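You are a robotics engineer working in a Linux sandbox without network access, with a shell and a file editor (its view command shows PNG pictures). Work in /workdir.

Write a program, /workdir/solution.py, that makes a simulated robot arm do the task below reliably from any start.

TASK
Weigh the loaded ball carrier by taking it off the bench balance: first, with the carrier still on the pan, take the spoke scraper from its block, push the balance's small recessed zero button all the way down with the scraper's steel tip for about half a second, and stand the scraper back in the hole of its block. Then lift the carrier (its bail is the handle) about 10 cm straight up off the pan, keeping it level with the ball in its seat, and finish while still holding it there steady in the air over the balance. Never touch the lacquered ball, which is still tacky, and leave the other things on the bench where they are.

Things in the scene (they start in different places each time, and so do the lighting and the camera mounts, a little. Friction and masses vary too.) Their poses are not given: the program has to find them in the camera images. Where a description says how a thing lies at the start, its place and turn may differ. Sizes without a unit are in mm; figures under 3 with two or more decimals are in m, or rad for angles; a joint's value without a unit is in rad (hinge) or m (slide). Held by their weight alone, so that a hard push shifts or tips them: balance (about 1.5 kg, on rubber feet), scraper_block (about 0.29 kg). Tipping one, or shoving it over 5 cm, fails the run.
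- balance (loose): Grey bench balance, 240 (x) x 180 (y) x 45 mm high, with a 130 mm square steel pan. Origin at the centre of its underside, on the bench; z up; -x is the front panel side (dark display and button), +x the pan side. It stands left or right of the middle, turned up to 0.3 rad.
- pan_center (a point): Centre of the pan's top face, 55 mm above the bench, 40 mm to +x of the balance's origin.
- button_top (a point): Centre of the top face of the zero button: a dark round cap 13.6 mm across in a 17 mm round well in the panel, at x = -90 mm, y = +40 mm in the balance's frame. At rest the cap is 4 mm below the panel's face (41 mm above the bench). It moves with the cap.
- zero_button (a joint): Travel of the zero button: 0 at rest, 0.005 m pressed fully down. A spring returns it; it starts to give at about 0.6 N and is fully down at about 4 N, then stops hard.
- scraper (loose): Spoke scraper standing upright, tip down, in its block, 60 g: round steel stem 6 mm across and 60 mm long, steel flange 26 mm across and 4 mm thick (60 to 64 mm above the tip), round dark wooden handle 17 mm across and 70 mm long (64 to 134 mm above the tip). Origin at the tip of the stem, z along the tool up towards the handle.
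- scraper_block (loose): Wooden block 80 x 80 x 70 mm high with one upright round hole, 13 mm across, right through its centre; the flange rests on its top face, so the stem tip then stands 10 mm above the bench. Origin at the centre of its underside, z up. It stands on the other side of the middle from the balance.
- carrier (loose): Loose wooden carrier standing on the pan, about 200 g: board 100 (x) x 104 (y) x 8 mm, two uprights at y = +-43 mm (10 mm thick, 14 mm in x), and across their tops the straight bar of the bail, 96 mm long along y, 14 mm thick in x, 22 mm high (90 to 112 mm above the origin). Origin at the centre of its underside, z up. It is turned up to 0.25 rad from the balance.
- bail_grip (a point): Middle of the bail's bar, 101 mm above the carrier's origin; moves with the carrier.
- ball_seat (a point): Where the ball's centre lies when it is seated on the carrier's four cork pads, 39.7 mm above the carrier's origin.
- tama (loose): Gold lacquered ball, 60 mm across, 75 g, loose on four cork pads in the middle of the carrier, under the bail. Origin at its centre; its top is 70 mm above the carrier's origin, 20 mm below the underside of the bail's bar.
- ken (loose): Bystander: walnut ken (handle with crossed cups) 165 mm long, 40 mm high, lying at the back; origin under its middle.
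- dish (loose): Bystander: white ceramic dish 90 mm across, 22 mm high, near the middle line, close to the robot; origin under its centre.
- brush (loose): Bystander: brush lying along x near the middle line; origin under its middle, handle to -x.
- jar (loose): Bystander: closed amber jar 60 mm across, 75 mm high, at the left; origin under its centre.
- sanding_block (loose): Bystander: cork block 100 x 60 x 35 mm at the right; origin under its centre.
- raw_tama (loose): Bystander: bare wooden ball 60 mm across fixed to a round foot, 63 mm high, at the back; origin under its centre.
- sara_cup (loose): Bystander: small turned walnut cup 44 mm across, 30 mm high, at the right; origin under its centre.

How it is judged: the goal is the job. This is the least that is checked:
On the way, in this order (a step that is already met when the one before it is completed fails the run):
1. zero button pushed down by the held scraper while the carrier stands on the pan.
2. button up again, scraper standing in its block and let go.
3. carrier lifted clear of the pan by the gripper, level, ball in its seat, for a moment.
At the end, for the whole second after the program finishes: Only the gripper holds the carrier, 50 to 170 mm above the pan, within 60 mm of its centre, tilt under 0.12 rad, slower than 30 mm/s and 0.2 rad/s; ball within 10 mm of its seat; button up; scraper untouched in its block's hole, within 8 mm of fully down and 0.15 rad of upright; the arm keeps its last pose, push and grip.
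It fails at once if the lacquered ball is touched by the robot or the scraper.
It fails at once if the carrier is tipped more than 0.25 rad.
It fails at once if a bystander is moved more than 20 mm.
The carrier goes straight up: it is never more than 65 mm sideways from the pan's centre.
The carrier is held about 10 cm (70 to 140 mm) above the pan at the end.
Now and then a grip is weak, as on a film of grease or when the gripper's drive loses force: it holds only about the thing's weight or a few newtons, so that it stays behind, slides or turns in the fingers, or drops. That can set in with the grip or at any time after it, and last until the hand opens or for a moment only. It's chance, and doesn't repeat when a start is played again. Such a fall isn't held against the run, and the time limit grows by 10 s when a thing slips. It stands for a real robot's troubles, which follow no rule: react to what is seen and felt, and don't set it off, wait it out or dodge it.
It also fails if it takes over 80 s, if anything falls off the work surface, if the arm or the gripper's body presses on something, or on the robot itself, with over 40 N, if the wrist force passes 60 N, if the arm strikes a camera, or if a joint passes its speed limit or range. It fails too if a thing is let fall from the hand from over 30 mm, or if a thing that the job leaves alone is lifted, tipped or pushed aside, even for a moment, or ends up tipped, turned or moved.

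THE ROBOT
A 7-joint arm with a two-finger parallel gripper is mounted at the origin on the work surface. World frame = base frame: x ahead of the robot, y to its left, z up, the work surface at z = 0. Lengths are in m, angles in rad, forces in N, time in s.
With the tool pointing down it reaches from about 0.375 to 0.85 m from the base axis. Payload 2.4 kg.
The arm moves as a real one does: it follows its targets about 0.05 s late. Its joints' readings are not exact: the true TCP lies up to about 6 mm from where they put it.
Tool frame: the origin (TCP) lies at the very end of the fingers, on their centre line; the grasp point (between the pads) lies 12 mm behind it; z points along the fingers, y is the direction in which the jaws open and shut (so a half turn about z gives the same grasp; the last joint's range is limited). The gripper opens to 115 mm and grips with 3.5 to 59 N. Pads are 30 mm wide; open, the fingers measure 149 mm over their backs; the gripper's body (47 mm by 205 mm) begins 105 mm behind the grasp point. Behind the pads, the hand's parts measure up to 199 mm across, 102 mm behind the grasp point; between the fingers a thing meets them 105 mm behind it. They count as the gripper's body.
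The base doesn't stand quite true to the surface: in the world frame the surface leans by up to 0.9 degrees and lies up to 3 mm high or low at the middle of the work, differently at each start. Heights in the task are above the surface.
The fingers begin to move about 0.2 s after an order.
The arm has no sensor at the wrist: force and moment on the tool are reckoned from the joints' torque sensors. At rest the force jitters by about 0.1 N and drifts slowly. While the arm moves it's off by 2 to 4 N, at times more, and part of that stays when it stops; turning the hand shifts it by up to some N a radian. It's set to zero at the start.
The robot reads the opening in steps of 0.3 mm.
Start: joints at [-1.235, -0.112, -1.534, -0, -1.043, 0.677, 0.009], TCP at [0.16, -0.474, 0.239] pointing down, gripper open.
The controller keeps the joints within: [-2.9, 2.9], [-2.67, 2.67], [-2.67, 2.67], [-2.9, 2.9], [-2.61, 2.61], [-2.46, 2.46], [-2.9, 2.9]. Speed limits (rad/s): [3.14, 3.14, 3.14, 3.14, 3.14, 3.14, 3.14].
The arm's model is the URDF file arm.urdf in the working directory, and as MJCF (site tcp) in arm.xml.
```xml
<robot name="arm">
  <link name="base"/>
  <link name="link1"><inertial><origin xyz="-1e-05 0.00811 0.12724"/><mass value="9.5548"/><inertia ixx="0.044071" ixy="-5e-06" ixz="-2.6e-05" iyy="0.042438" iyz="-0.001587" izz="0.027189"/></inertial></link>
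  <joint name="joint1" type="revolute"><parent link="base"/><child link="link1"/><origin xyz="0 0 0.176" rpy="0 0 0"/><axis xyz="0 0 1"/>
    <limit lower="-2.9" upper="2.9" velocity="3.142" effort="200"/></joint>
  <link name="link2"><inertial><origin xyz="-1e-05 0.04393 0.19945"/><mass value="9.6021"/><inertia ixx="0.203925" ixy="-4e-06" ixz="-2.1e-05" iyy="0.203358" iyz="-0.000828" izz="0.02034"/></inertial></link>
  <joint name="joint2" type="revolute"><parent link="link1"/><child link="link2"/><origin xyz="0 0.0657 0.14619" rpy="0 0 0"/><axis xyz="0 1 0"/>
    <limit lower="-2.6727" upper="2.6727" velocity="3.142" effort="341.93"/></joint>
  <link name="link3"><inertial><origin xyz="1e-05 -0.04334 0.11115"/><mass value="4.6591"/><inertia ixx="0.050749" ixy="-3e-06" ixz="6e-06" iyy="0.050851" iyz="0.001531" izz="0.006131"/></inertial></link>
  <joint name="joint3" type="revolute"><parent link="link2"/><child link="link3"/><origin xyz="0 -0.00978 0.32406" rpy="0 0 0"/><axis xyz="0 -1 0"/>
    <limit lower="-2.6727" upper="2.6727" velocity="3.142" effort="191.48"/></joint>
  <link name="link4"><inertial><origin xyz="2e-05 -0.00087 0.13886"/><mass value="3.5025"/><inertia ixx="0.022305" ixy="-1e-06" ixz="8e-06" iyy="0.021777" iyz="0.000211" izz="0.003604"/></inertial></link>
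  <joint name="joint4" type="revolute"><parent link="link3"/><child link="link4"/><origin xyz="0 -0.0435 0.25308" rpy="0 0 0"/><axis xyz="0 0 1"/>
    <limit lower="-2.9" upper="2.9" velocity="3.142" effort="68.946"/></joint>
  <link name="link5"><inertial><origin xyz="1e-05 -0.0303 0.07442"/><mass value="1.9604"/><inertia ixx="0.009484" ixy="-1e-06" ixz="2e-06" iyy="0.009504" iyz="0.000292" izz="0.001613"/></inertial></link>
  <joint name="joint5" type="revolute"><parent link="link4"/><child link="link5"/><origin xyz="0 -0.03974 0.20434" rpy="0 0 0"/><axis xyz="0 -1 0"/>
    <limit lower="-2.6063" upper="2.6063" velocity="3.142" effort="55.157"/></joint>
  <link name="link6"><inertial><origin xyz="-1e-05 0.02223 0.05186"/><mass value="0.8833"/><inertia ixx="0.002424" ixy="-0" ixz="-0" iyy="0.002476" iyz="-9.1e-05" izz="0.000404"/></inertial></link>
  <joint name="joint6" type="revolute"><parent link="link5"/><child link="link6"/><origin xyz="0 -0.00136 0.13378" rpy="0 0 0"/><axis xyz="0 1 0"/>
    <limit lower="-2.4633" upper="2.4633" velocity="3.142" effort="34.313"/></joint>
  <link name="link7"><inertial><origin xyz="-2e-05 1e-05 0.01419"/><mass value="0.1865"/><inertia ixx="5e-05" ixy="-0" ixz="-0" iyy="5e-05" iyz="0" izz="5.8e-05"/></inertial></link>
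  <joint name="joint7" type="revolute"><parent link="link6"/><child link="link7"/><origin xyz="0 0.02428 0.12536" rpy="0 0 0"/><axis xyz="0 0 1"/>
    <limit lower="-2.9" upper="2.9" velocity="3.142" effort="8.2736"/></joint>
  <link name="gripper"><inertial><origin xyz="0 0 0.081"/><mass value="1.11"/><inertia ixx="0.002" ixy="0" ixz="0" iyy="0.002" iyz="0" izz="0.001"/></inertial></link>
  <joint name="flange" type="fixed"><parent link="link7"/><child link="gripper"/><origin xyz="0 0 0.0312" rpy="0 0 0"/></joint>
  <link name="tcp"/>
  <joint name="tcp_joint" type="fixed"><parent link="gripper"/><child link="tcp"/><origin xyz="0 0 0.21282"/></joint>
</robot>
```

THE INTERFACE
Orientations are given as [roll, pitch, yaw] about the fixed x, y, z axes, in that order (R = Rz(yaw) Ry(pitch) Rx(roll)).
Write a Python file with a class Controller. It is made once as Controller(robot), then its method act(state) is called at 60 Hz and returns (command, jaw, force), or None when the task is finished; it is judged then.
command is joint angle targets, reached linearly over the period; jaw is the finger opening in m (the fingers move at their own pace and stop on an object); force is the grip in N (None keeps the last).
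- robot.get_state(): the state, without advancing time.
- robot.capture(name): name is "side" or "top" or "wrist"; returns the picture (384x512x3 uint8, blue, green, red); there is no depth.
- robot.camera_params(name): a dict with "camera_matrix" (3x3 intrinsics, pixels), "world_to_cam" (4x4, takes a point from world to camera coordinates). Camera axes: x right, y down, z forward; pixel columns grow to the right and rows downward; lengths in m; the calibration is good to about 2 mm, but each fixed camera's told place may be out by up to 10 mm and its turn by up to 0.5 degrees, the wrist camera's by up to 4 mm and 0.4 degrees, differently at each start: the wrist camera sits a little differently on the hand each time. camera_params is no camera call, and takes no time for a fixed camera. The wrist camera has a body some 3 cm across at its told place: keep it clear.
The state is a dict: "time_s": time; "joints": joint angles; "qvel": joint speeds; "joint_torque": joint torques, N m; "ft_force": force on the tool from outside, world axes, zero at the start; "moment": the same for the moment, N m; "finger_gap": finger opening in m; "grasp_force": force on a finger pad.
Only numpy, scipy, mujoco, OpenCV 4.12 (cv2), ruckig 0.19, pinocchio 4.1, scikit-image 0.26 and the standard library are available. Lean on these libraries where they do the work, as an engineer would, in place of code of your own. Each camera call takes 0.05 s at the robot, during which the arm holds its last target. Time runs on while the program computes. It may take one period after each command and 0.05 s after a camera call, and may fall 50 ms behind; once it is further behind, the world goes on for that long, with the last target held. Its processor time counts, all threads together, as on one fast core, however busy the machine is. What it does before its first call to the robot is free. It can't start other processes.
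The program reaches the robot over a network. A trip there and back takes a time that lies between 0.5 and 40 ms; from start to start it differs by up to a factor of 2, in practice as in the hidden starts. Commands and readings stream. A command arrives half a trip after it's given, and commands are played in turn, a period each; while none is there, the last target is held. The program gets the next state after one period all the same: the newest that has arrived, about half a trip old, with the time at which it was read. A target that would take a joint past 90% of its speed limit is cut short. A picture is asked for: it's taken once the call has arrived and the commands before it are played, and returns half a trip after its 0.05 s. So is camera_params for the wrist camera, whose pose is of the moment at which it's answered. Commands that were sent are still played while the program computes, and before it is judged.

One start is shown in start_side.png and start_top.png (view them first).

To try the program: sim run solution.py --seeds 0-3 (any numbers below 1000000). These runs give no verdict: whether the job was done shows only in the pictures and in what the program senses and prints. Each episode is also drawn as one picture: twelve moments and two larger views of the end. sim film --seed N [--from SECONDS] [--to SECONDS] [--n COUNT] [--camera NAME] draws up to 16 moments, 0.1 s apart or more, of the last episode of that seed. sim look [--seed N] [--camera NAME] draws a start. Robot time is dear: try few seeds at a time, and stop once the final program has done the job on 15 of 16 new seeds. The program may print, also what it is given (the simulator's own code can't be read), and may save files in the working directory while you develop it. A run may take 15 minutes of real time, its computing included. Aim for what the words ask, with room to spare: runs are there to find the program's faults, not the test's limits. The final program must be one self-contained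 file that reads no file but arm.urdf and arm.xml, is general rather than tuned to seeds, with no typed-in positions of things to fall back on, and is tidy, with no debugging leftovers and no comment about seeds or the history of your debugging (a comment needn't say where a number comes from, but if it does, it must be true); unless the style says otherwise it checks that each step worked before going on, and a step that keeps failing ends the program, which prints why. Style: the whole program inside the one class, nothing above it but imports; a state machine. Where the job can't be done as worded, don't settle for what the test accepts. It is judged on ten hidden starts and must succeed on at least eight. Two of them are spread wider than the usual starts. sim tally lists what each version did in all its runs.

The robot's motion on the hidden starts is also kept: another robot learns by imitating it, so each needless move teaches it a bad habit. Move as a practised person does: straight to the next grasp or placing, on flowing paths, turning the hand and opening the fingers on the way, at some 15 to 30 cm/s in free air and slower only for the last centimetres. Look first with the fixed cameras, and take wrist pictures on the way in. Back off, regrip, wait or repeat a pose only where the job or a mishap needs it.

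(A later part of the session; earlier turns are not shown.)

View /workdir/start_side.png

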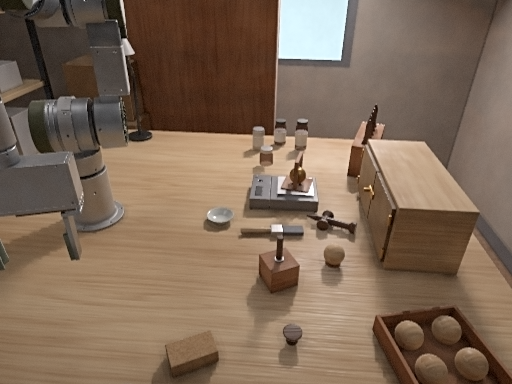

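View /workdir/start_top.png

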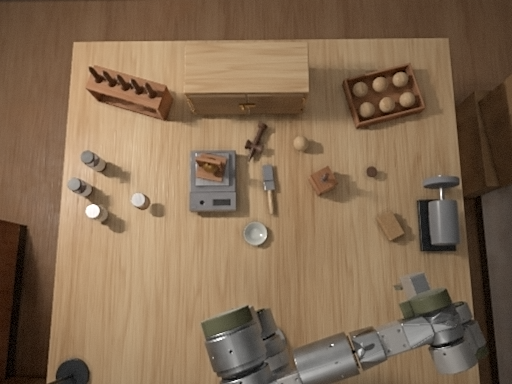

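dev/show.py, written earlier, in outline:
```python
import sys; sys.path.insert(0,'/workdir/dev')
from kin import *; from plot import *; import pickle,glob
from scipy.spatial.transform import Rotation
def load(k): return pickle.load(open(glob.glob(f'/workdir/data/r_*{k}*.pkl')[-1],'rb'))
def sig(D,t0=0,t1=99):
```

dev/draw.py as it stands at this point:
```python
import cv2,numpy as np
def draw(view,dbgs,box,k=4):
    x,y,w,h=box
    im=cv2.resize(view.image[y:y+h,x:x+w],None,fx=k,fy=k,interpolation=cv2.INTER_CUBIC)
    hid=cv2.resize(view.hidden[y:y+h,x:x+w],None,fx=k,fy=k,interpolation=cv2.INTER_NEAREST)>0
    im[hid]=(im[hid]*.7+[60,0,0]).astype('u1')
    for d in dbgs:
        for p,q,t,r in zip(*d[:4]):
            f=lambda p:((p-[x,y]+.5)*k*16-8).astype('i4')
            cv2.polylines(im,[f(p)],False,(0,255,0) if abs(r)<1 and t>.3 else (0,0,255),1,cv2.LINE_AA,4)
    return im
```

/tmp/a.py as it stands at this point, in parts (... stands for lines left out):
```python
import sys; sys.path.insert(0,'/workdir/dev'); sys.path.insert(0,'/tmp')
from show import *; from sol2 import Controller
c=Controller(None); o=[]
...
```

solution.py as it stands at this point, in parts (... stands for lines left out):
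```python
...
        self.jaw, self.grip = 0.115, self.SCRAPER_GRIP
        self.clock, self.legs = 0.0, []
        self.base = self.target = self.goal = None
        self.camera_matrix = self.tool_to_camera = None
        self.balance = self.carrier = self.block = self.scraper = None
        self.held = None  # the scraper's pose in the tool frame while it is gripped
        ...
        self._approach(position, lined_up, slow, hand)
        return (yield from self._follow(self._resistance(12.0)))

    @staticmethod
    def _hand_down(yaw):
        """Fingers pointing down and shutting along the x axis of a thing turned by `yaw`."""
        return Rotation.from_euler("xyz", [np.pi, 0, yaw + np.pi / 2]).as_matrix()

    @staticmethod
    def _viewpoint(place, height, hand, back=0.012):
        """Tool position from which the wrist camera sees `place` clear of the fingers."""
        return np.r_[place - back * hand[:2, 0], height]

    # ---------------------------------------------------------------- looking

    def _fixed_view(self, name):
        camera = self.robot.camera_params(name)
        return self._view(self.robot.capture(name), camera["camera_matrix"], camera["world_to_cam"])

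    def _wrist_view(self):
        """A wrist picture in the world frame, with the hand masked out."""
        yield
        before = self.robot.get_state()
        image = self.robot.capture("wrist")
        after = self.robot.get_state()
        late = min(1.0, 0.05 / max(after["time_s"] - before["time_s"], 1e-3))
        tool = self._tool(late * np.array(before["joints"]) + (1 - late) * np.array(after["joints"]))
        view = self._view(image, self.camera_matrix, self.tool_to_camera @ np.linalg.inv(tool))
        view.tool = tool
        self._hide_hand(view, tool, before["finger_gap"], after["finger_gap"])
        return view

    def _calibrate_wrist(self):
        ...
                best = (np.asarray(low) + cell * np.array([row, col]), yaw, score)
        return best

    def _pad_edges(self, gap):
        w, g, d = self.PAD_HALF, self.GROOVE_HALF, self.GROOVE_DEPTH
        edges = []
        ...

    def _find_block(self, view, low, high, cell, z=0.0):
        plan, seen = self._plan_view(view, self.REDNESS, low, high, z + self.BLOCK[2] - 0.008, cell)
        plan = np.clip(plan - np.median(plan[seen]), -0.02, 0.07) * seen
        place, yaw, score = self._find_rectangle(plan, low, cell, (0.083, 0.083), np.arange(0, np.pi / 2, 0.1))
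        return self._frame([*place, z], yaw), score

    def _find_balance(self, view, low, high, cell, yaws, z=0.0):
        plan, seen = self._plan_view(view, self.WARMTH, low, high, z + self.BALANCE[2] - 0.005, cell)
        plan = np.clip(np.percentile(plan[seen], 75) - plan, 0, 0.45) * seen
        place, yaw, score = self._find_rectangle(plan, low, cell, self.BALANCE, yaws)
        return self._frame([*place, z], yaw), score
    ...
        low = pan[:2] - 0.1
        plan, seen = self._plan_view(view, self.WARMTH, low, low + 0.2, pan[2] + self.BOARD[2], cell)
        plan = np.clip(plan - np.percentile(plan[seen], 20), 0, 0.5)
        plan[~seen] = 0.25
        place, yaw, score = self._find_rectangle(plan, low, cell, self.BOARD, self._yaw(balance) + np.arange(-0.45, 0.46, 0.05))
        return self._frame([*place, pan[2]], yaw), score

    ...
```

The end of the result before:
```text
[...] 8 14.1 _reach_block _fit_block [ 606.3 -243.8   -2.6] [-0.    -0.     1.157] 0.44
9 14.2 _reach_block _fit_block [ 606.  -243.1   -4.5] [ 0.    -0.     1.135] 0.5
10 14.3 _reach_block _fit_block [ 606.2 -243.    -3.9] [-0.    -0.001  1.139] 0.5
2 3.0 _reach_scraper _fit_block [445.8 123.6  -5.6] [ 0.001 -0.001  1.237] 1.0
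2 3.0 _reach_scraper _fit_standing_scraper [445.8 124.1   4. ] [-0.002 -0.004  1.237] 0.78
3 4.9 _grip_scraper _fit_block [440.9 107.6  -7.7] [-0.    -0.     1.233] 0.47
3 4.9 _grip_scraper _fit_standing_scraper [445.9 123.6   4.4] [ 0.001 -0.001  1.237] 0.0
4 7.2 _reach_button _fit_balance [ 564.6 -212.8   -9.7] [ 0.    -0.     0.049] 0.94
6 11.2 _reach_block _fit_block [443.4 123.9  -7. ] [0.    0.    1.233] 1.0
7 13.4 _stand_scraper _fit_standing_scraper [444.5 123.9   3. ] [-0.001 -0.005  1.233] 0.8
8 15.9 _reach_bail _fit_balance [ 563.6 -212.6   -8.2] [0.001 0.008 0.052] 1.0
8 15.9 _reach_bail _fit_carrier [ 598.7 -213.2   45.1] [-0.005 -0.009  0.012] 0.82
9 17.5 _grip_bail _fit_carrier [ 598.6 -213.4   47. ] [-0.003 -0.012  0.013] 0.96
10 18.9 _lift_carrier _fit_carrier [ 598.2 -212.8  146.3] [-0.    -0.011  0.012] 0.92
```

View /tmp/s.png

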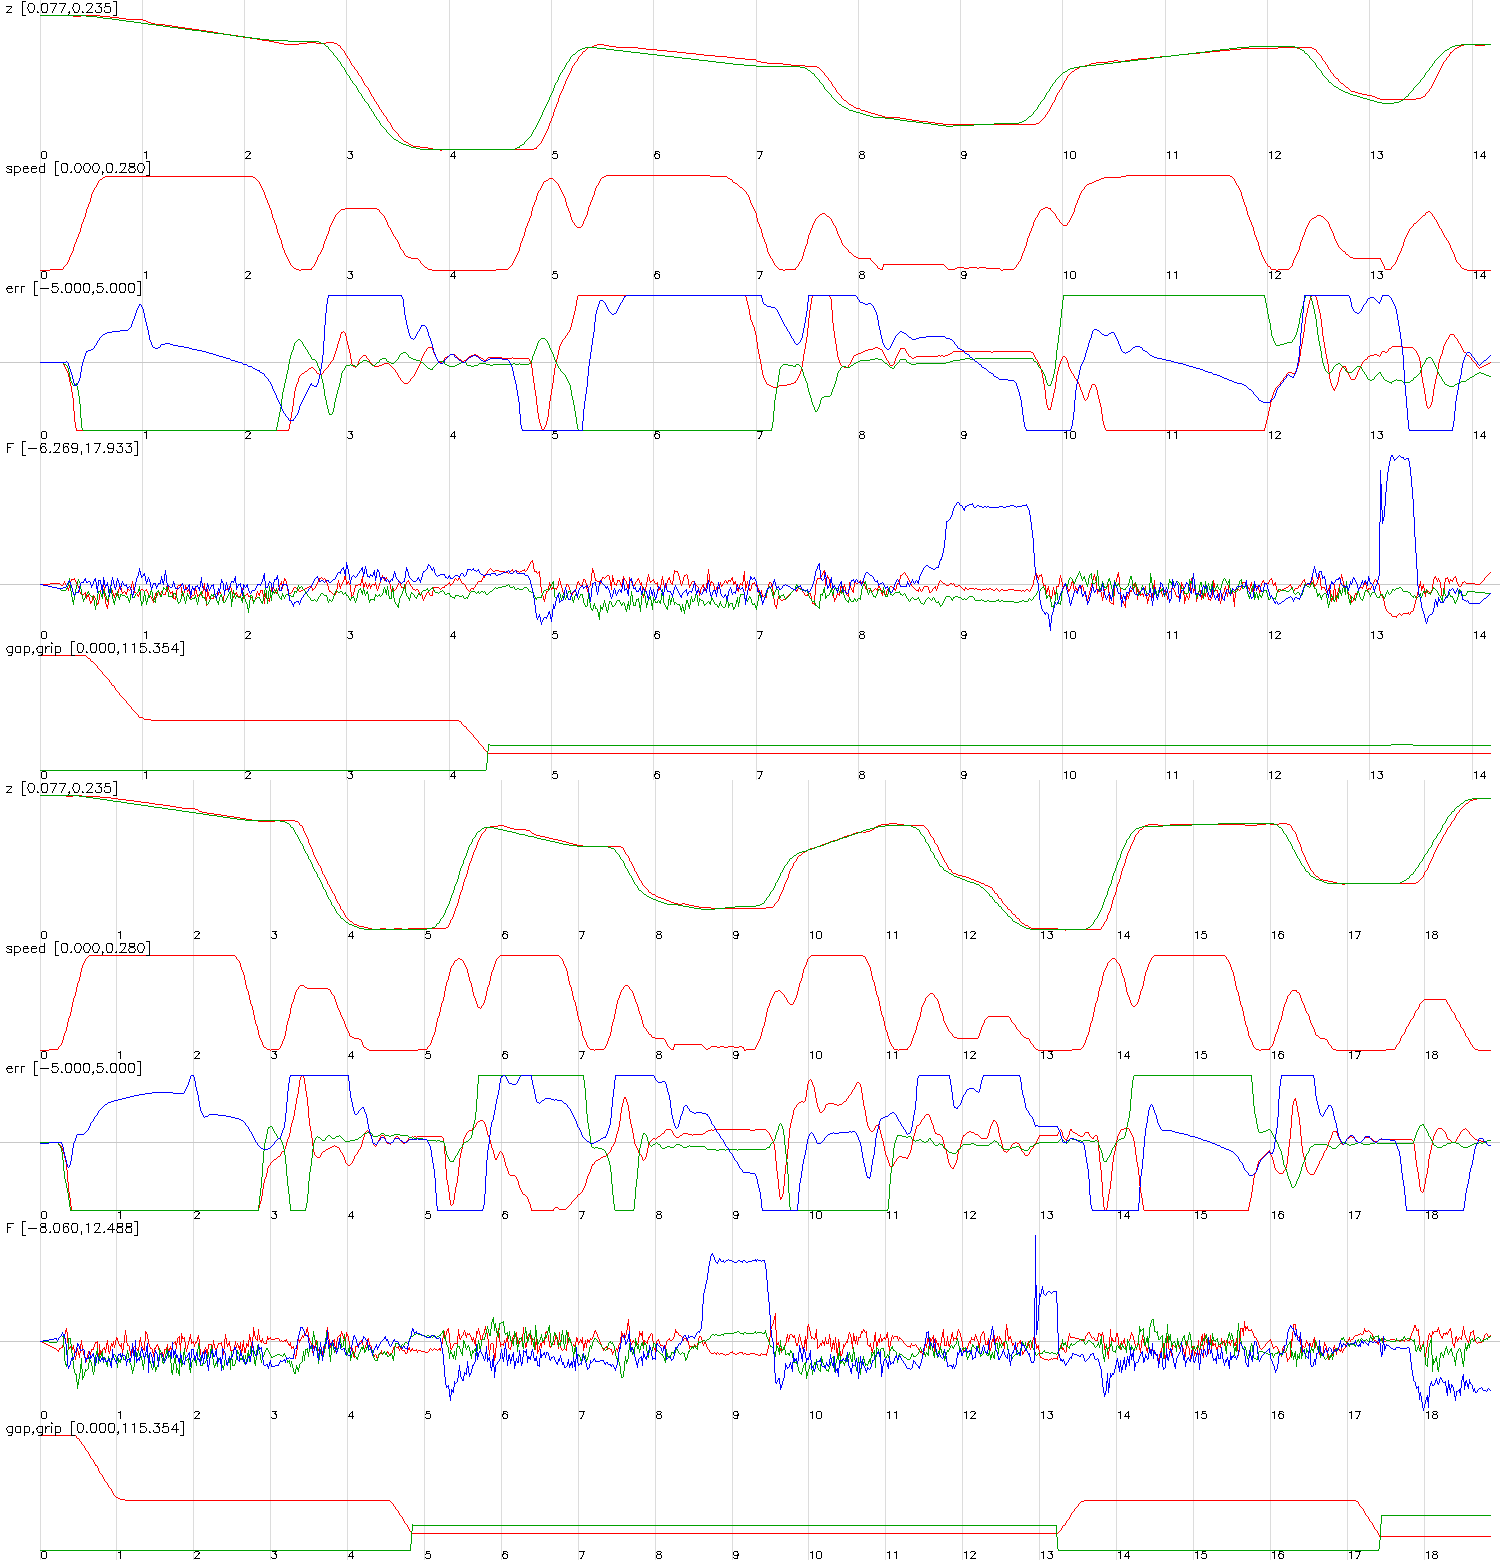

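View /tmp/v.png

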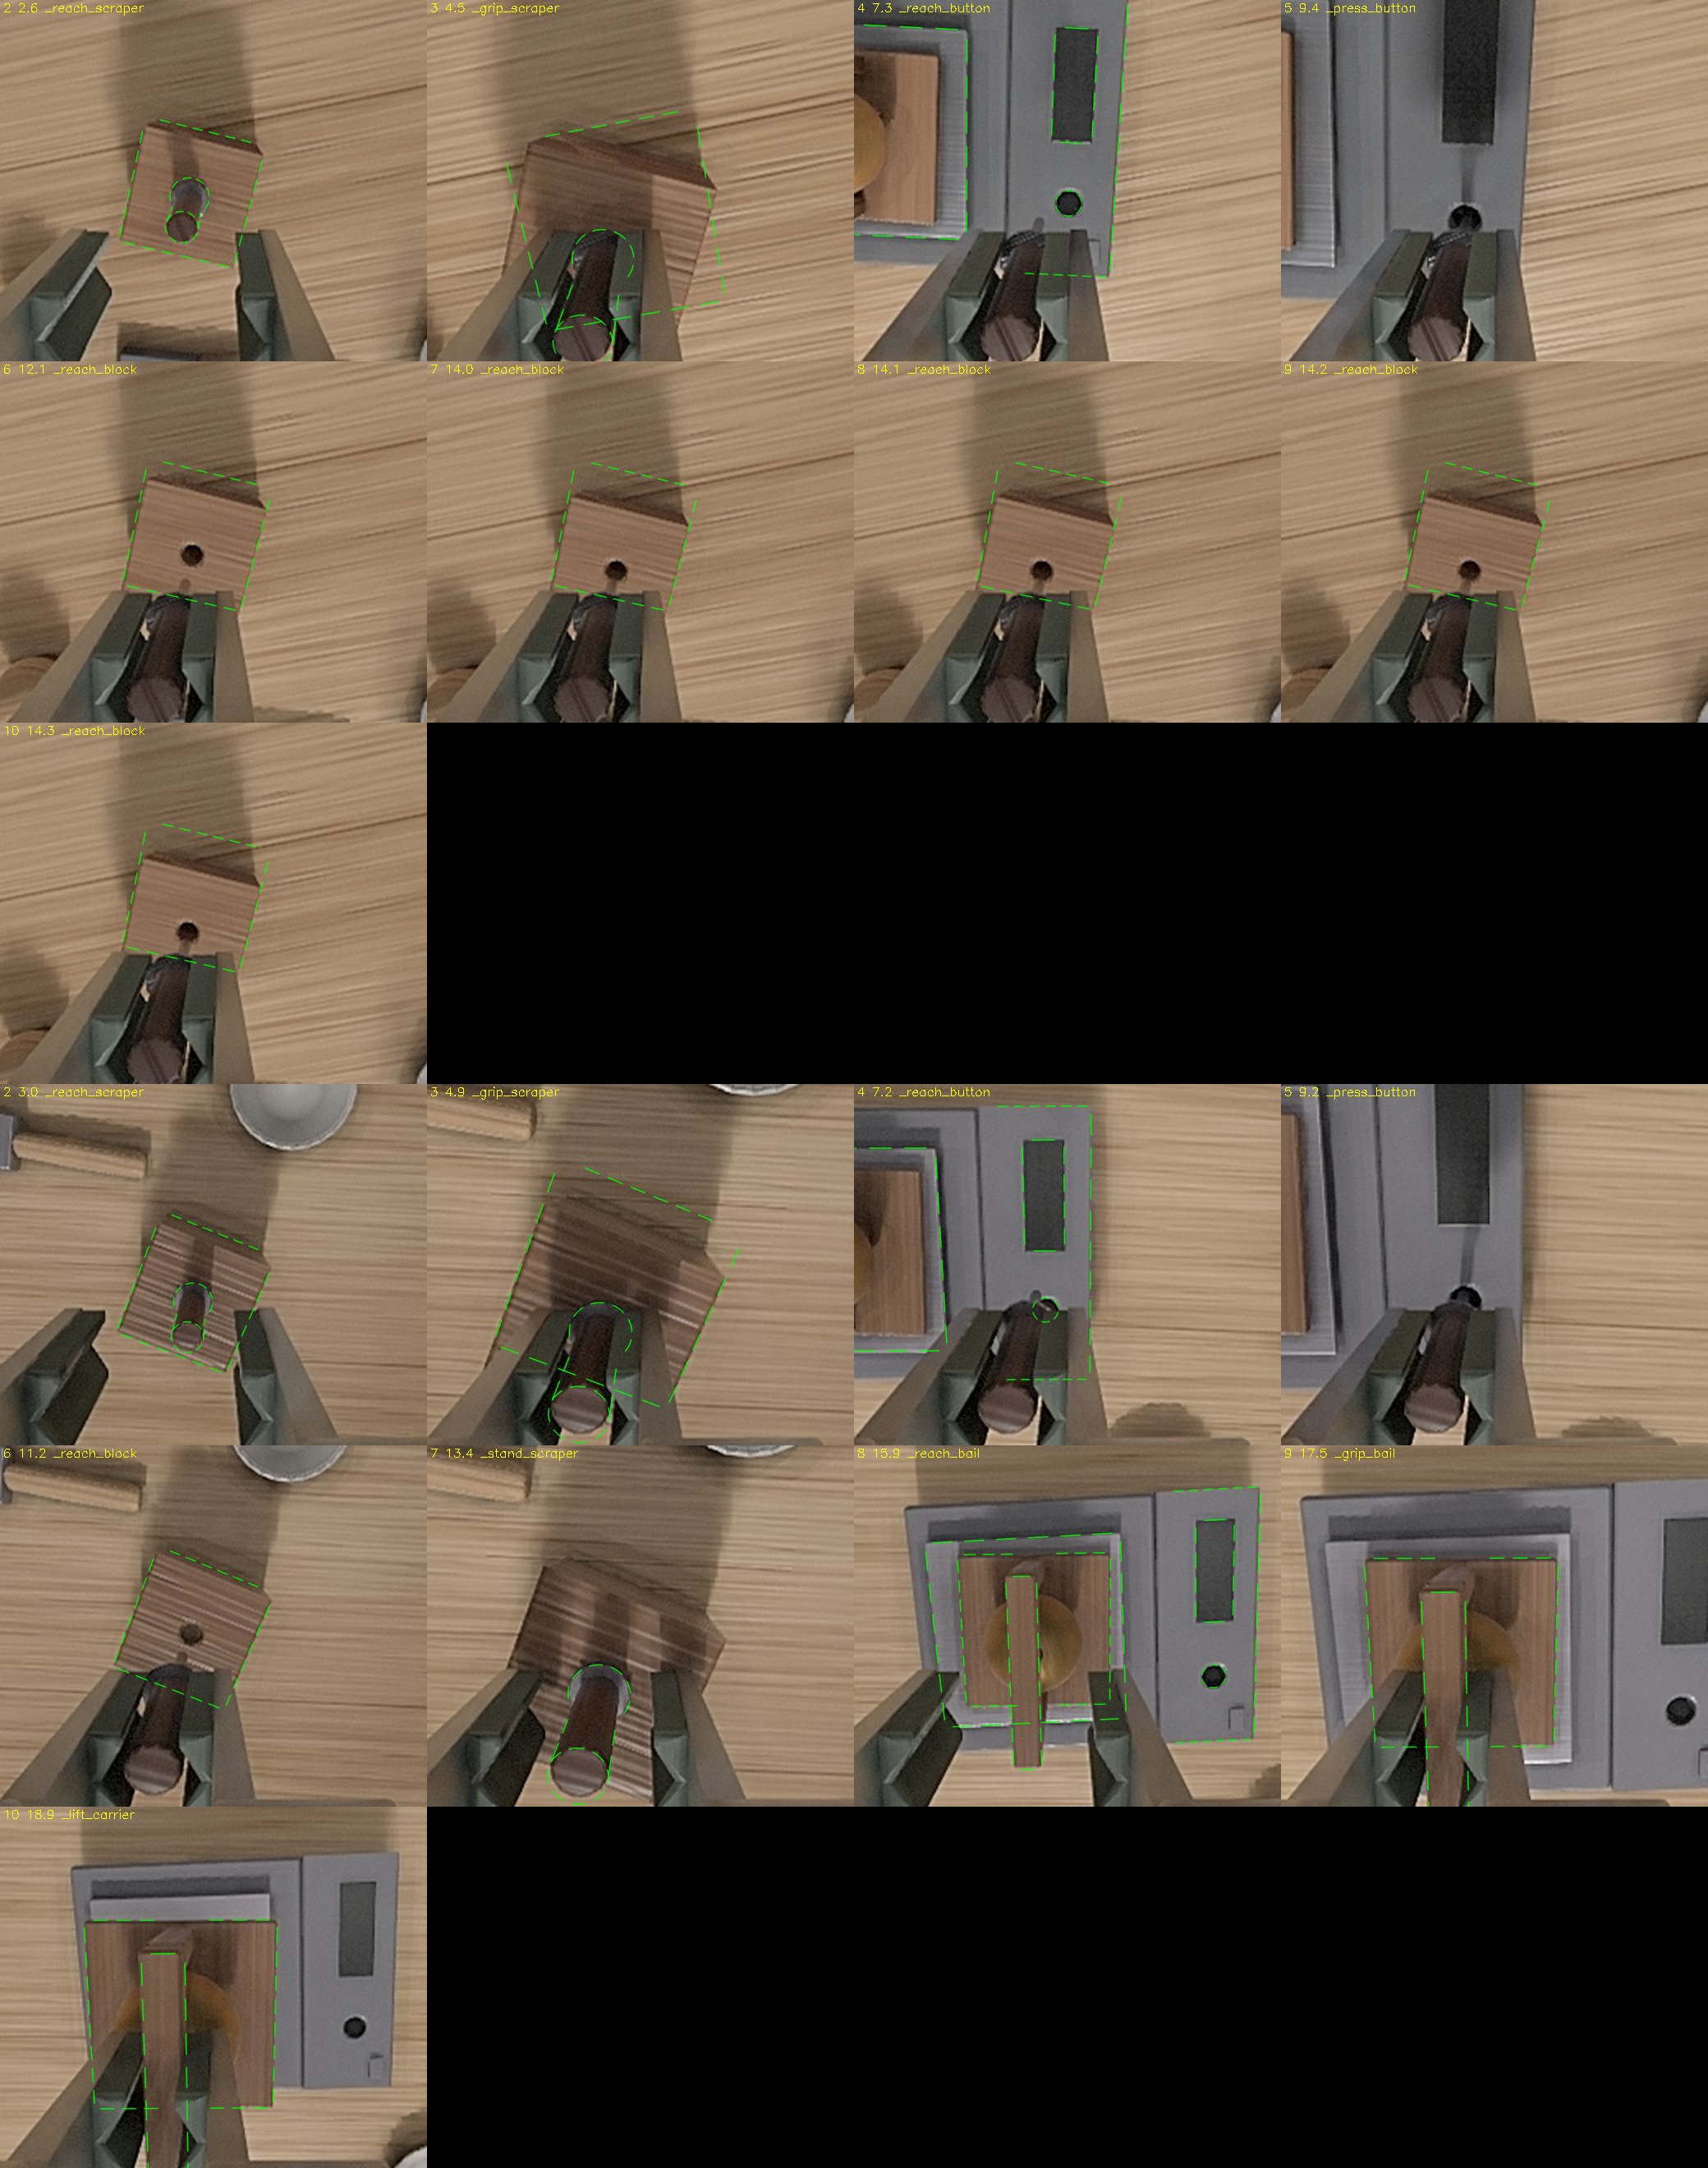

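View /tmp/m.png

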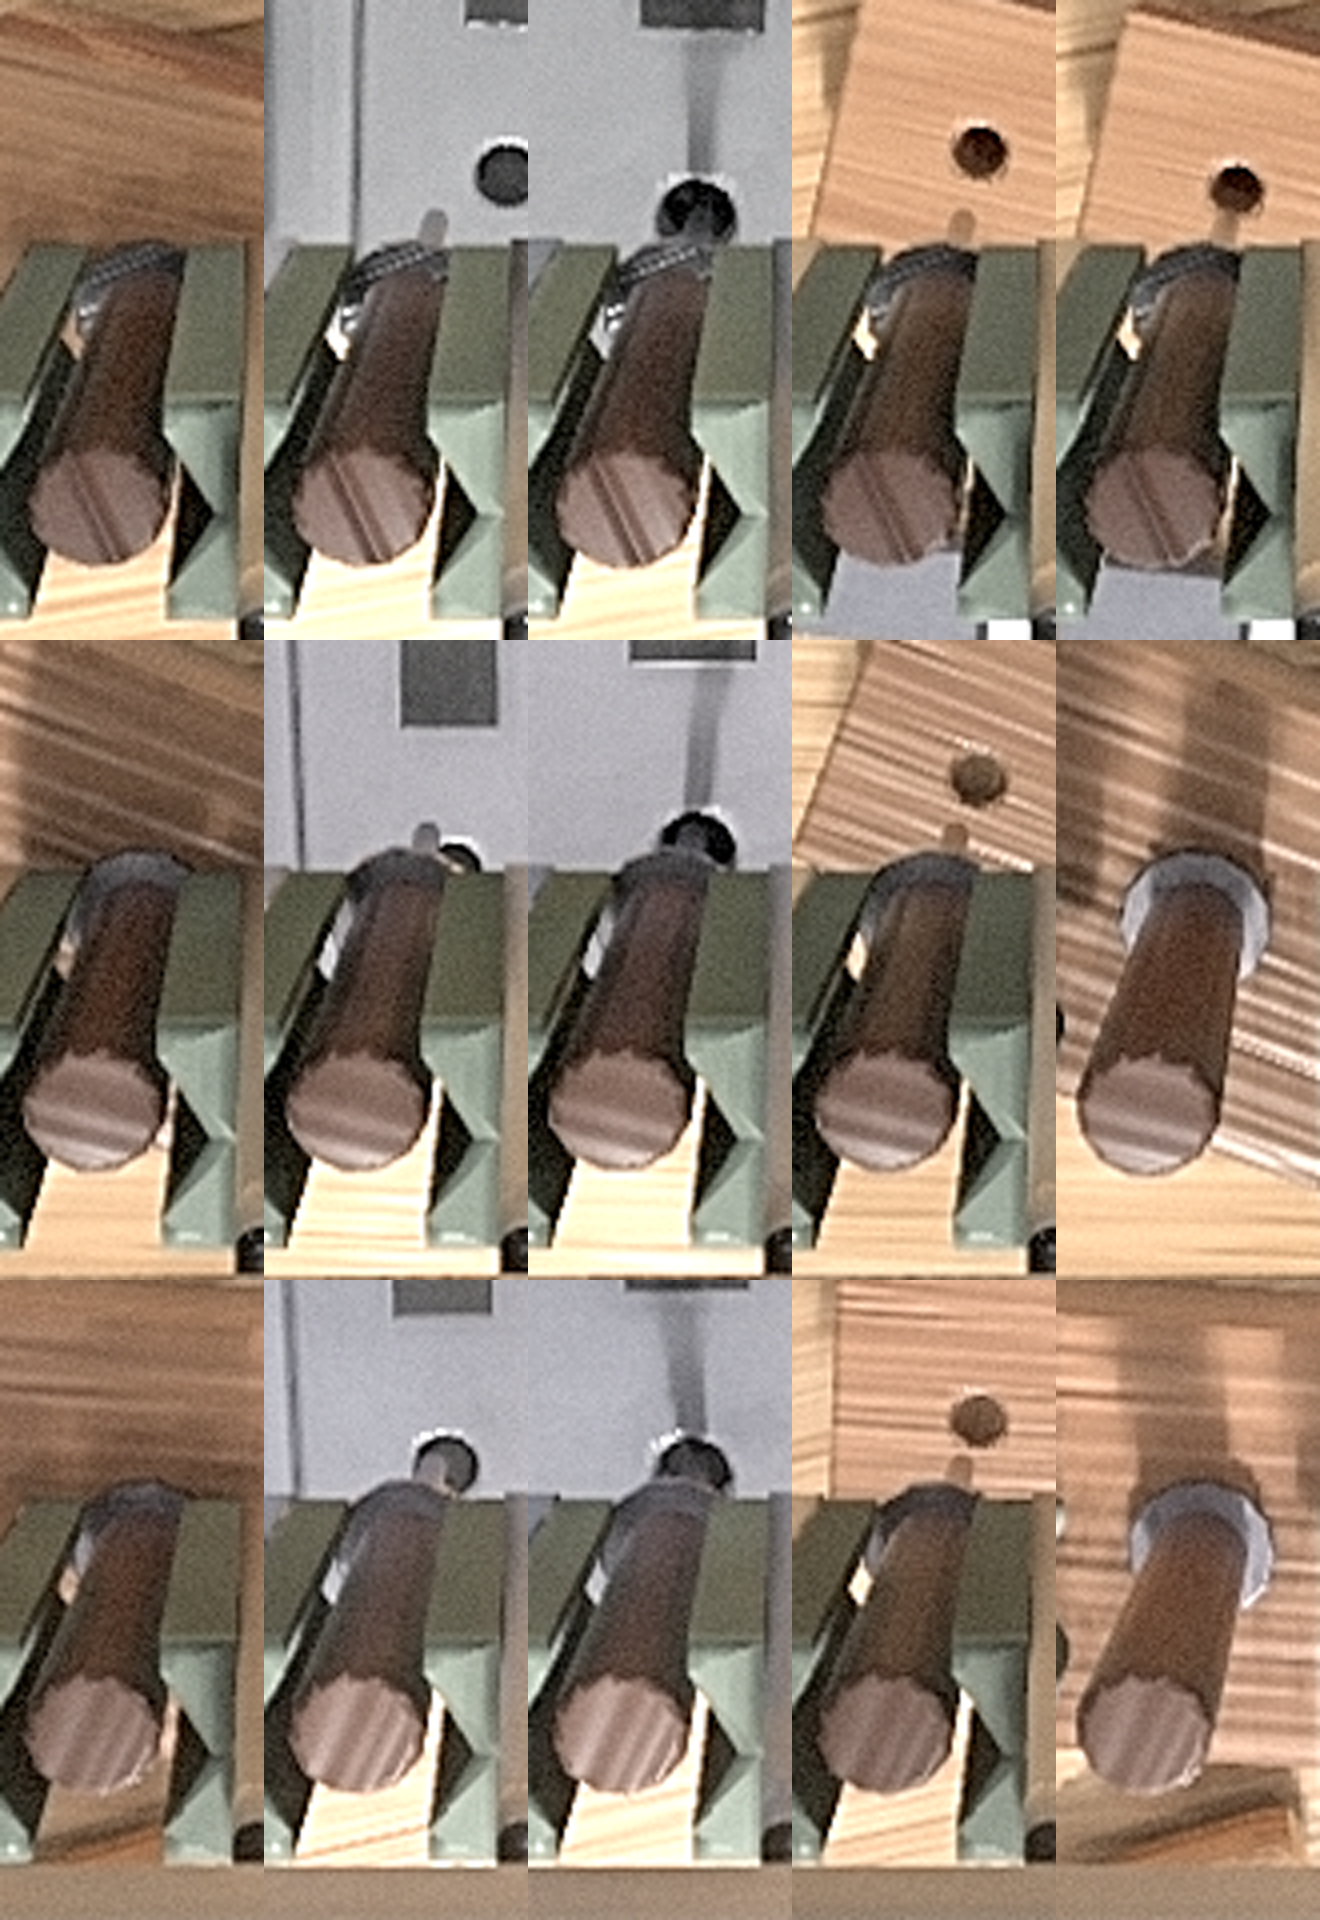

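```bash
cd /workdir; python - <<'E'
s=open('solution.py').read()
def R(a,b):
    global s
    assert a in s,a
    s=s.replace(a,b)
def between(a,b,new):
    global s
    i=s.index(a); j=s.index(b,i) if b else len(s); s=s[:i]+new+s[j:]
between("    @staticmethod\n    def _find_rectangle","    def _pad_edges",'''    @staticmethod
    def _find_rectangle(plan, seen, low, cell, size, yaws, rim=0.012):
        """Best place in a plan view for a bright rectangle with a dark rim: (x, y), yaw, contrast."""
        n = int((np.hypot(size[0], size[1]) / 2 + rim) / cell)
        x, y = np.mgrid[-n:n + 1, -n:n + 1] * cell
        layers = [layer.astype(np.float32) for layer in (plan * seen, seen)]

        def mean(region):
            kernel = (region / region.sum()).astype(np.float32)
            total, share = (cv2.filter2D(layer, -1, kernel, borderType=cv2.BORDER_CONSTANT) for layer in layers)
            return total / np.maximum(share, 0.5)

        best = (None, 0.0, -np.inf)
        for yaw in yaws:
            u, v = x * np.cos(yaw) + y * np.sin(yaw), y * np.cos(yaw) - x * np.sin(yaw)
            outside = np.maximum(np.abs(u) - size[0] / 2, np.abs(v) - size[1] / 2)
            inner = np.clip(0.5 - outside / cell, 0, 1)
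            outer = np.clip(0.5 - (outside - rim) / cell, 0, 1) - inner
            _, contrast, _, (col, row) = cv2.minMaxLoc(mean(inner * (outside > -2.5 * rim)) - mean(outer))
            if contrast > best[2]:
                best = (np.asarray(low) + cell * np.array([row, col]), yaw, contrast)
        return best

''')
R("self._find_rectangle(plan, low","self._find_rectangle(plan, seen, low")
R("0.07) * seen","0.07)");R("0.45) * seen","0.45)");R("        plan[~seen] = 0.25\n","")
s+='''
    def _fit_hole(self, view, block):
        return self._fit(view, block, self._ring(0.0065, self.BLOCK[2], count=8), (0.003, 0.003, 1e-4, 1e-4, 1e-4, 1e-4), (-1, 0, 0), signed=True)

    def _scraper_parts(self):
        """Edges of the tip, flange and handle's end that show when the scraper hangs in the fingers."""
        facing = np.pi
        stem = [self._line((0, y, 0), (0, y, 0.03), 0.015) for y in (-self.STEM_R, self.STEM_R)]
        tip = self._ring(self.STEM_R, 0.0, start=facing - 1.2, sweep=2.4, count=2)
        flange = self._ring(self.FLANGE_R, self.STEM, start=facing - 0.7, sweep=1.4, count=3)
        return np.concatenate([tip] + stem), flange, self._ring(self.HANDLE_R, self.LENGTH, count=10)

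    def _search_held_scraper(self, view, held):
        """Tries all slides and turns of the scraper between the pads and returns the best pose."""
        xs, reaches = np.arange(-0.03, 0.0301, 0.00075), np.arange(self.FLANGE_TOP - 0.002, 0.126, 0.0015)
        shifts = np.stack(np.broadcast_arrays(xs[:, None], held[1, 3], reaches), -1)
        slopes = np.dstack([cv2.Sobel(view.maps[..., 0], -1, 1, 0), cv2.Sobel(view.maps[..., 0], -1, 0, 1)]) / 8
        tables = []
        for part in self._scraper_parts():
            points = (part[:, 1::3] * [1, -1, -1])[None, None] + shifts[:, :, None, None]
            pixels = self._project(view, points).astype(np.float32)
            normals = np.gradient(pixels, axis=3)[..., ::-1] * [1, -1]
            slope = cv2.remap(slopes, pixels.reshape(len(xs), -1, 2), None, cv2.INTER_LINEAR).reshape(pixels.shape)
            across = (slope * normals).sum(4) / np.linalg.norm(normals, axis=4)
            tables.append(np.sqrt(np.abs(across.mean(3)).clip(0, 0.08)).sum(2))
        tip, end = np.mgrid[:len(xs), :len(xs)]
        flange = np.round(tip + (end - tip) * self.STEM / self.LENGTH).astype(int)
        score = tables[0][tip] + tables[1][flange] + tables[2][end]
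        score -= 10 * (np.abs(xs[tip] - held[0, 3]) + np.abs(xs[tip] - xs[end]))[..., None] + 5 * np.abs(reaches - held[2, 3])
        i, j, k = np.unravel_index(score.argmax(), score.shape)
        pose = self._hanging(reaches[k])
        return self._moved(pose, np.r_[xs[i], held[1, 3], 0, 0, np.arcsin((xs[i] - xs[j]) / self.LENGTH), 0])

    def _fit_held_scraper(self, view, guess, spread):
        return self._fit(view, guess, np.concatenate(self._scraper_parts()), spread, (1, 0.3, 0), np.zeros_like(view.hidden), reaches=(3, 2, 2))
'''
open('solution.py','w').write(s)
E
cat > /tmp/a.py <<'E'
import sys,time; sys.path.insert(0,'/workdir/dev'); sys.path.insert(0,'/workdir')
from show import *; from solution import Controller; from draw import draw
c=Controller(None); o=[]
def sh(n,T,s=0): print('  ',n,(T[:3,3]*1000).round(1),(Rotation.from_matrix(T[:3,:3]).as_euler('xyz')).round(3),round(s,2))
for k in('16966','16970','16972'):
  V=load(k)['views']; row=[]; print(k)
  sh('first',V[2]['fits'][0][1]); sh('scr',V[2]['fits'][1][1]); sh('tool at grip',V[3]['tool'])
  for i in (3,4,5,6):
    v=V[i]; w=c._view(v['im'],v['K'],v['known']['tool_to_camera'])
    if i==3:
        g=np.linalg.inv(v['tool'])@V[2]['fits'][1][1]; held=c._hanging(g[2,3]); held[0,3]=g[0,3]; sh('guess',held)
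        held,s=c._fit_held_scraper(w,held,(.003,.001,.0005,.003,.005,1e-4)); sh('held',held,s)
    else:
        t=time.process_time(); g=c._search_held_scraper(w,held); t=time.process_time()-t; sh('search %.3f'%t,g)
        g,s=c._fit_held_scraper(w,g,(.003,1e-4,.003,1e-4,.03,1e-4)); sh('fit',g,s)
    row.append(draw(w,[c.dbg],(180,150,90,160),4))
  w=c._view(v['im'],v['K'],v['W']); c._hide_hand(w,v['tool'],v['gap']); p=v['known']['block'][:2,3]
  g,s=c._find_block(w,p-.1,p+.1,.002); sh('find',g,s); g,s=c._fit_block(w,g); sh('fit',g,s); d=c.dbg; g[2,3]=v['known']['block'][2,3];g,s=c._fit_hole(w,g); sh('hole',g,s)
  row.append(draw(w,[d,c.dbg],(180,100,120,160),4)); o.append(np.hstack(row))
cv2.imwrite('/tmp/m.png',np.vstack(o))
E
OMP_NUM_THREADS=1 python /tmp/a.py
```

View /tmp/m.png

```text
16966
   first [ 618.2 -225.3   -6.3] [ 0.001 -0.006  1.132] 0
   scr [ 617.5 -227.3    3.5] [ 0.005 -0.001  1.132] 0
   tool at grip [ 617.9 -227.4   77.8] [3.141 0.    1.371] 0
   guess [ 0.1  0.  74.3] [3.142 0.    0.   ] 0
   held [ 2.1 -0.7 74.3] [ 3.142  0.003 -0.   ] 0.53
   search 0.051 [ 2.3 -0.7 74. ] [3.142 0.006 0.   ] 0
   fit [ 3.1 -0.7 74.3] [3.142 0.011 0.   ] 0.84
   search 0.055 [-0.7 -0.7 78.5] [ 3.142 -0.034  0.   ] 0
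   fit [ 0.5 -0.7 78.4] [-3.142 -0.025 -0.   ] 0.68
   search 0.052 [ 2.3 -0.7 72.5] [3.142 0.006 0.   ] 0
   fit [ 3.  -0.7 73.2] [3.142 0.011 0.   ] 0.58
   find [ 612.2 -231.3    0. ] [0.  0.  1.1] 0.05
   fit [ 610.9 -233.4   -4.1] [ 0.    -0.002  1.14 ] 0.61
   hole [ 611.2 -228.5   -6.3] [ 0.    -0.002  1.14 ] 0.38
16970
   first [445.8 123.6  -5.6] [ 0.001 -0.001  1.237] 0
   scr [445.8 124.1   4. ] [-0.002 -0.004  1.237] 0
   tool at grip [446.2 124.4  78.3] [ 3.141 -0.     1.621] 0
   guess [-0.3  0.  74.3] [3.142 0.    0.   ] 0
   held [-0.1 -0.5 74.4] [ 3.141  0.004 -0.   ] 0.42
   search 0.052 [-1.5 -0.5 78.5] [ 3.142 -0.017  0.   ] 0
   fit [-0.6 -0.4 77.5] [-3.142 -0.005 -0.   ] 0.68
   search 0.048 [-1.5 -0.5 81.5] [ 3.142 -0.022  0.   ] 0
   fit [-1.8 -0.4 80.1] [-3.142 -0.023  0.   ] 0.53
   search 0.054 [ 0.  -0.5 83. ] [ 3.142 -0.022  0.   ] 0
   fit [ 0.5 -0.4 80.4] [-3.142 -0.009 -0.   ] 0.47
   find [441.8 119.6   0. ] [0.  0.  1.2] 0.06
   fit [443.4 123.8  -6.6] [-0.    -0.     1.233] 1.0
   hole [443.3 123.7  -5.6] [-0.    -0.     1.233] 0.62
16972
   first [ 519.  -120.9    1.3] [0.001 0.002 1.25 ] 0
   scr [ 519.8 -120.4   10.9] [ 0.005 -0.003  1.25 ] 0
   tool at grip [ 520.3 -120.4   85.2] [3.14  0.    1.321] 0
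   guess [-0.1  0.  74.3] [3.142 0.    0.   ] 0
   held [-0.6 -1.1 74.2] [ 3.141 -0.002  0.   ] 0.42
   search 0.053 [-4.5 -1.1 72.5] [ 3.142 -0.034  0.   ] 0
   fit [-3.4 -1.1 75. ] [ 3.142 -0.031  0.   ] 0.58
   search 0.046 [-3.7 -1.1 77. ] [ 3.142 -0.034  0.   ] 0
   fit [-2.3 -1.  74.5] [-3.142 -0.017 -0.   ] 0.58
   search 0.045 [-1.5 -1.1 75.5] [ 3.142 -0.011  0.   ] 0
   fit [-0.6 -1.1 74.5] [ 3.142 -0.002  0.   ] 0.74
   find [ 515.  -122.9    0. ] [0.  0.  1.3] 0.05
   fit [ 516.3 -120.2    1.3] [-0.     0.     1.254] 0.93
   hole [ 516.2 -119.6    1.3] [-0.     0.     1.254] 0.62
```

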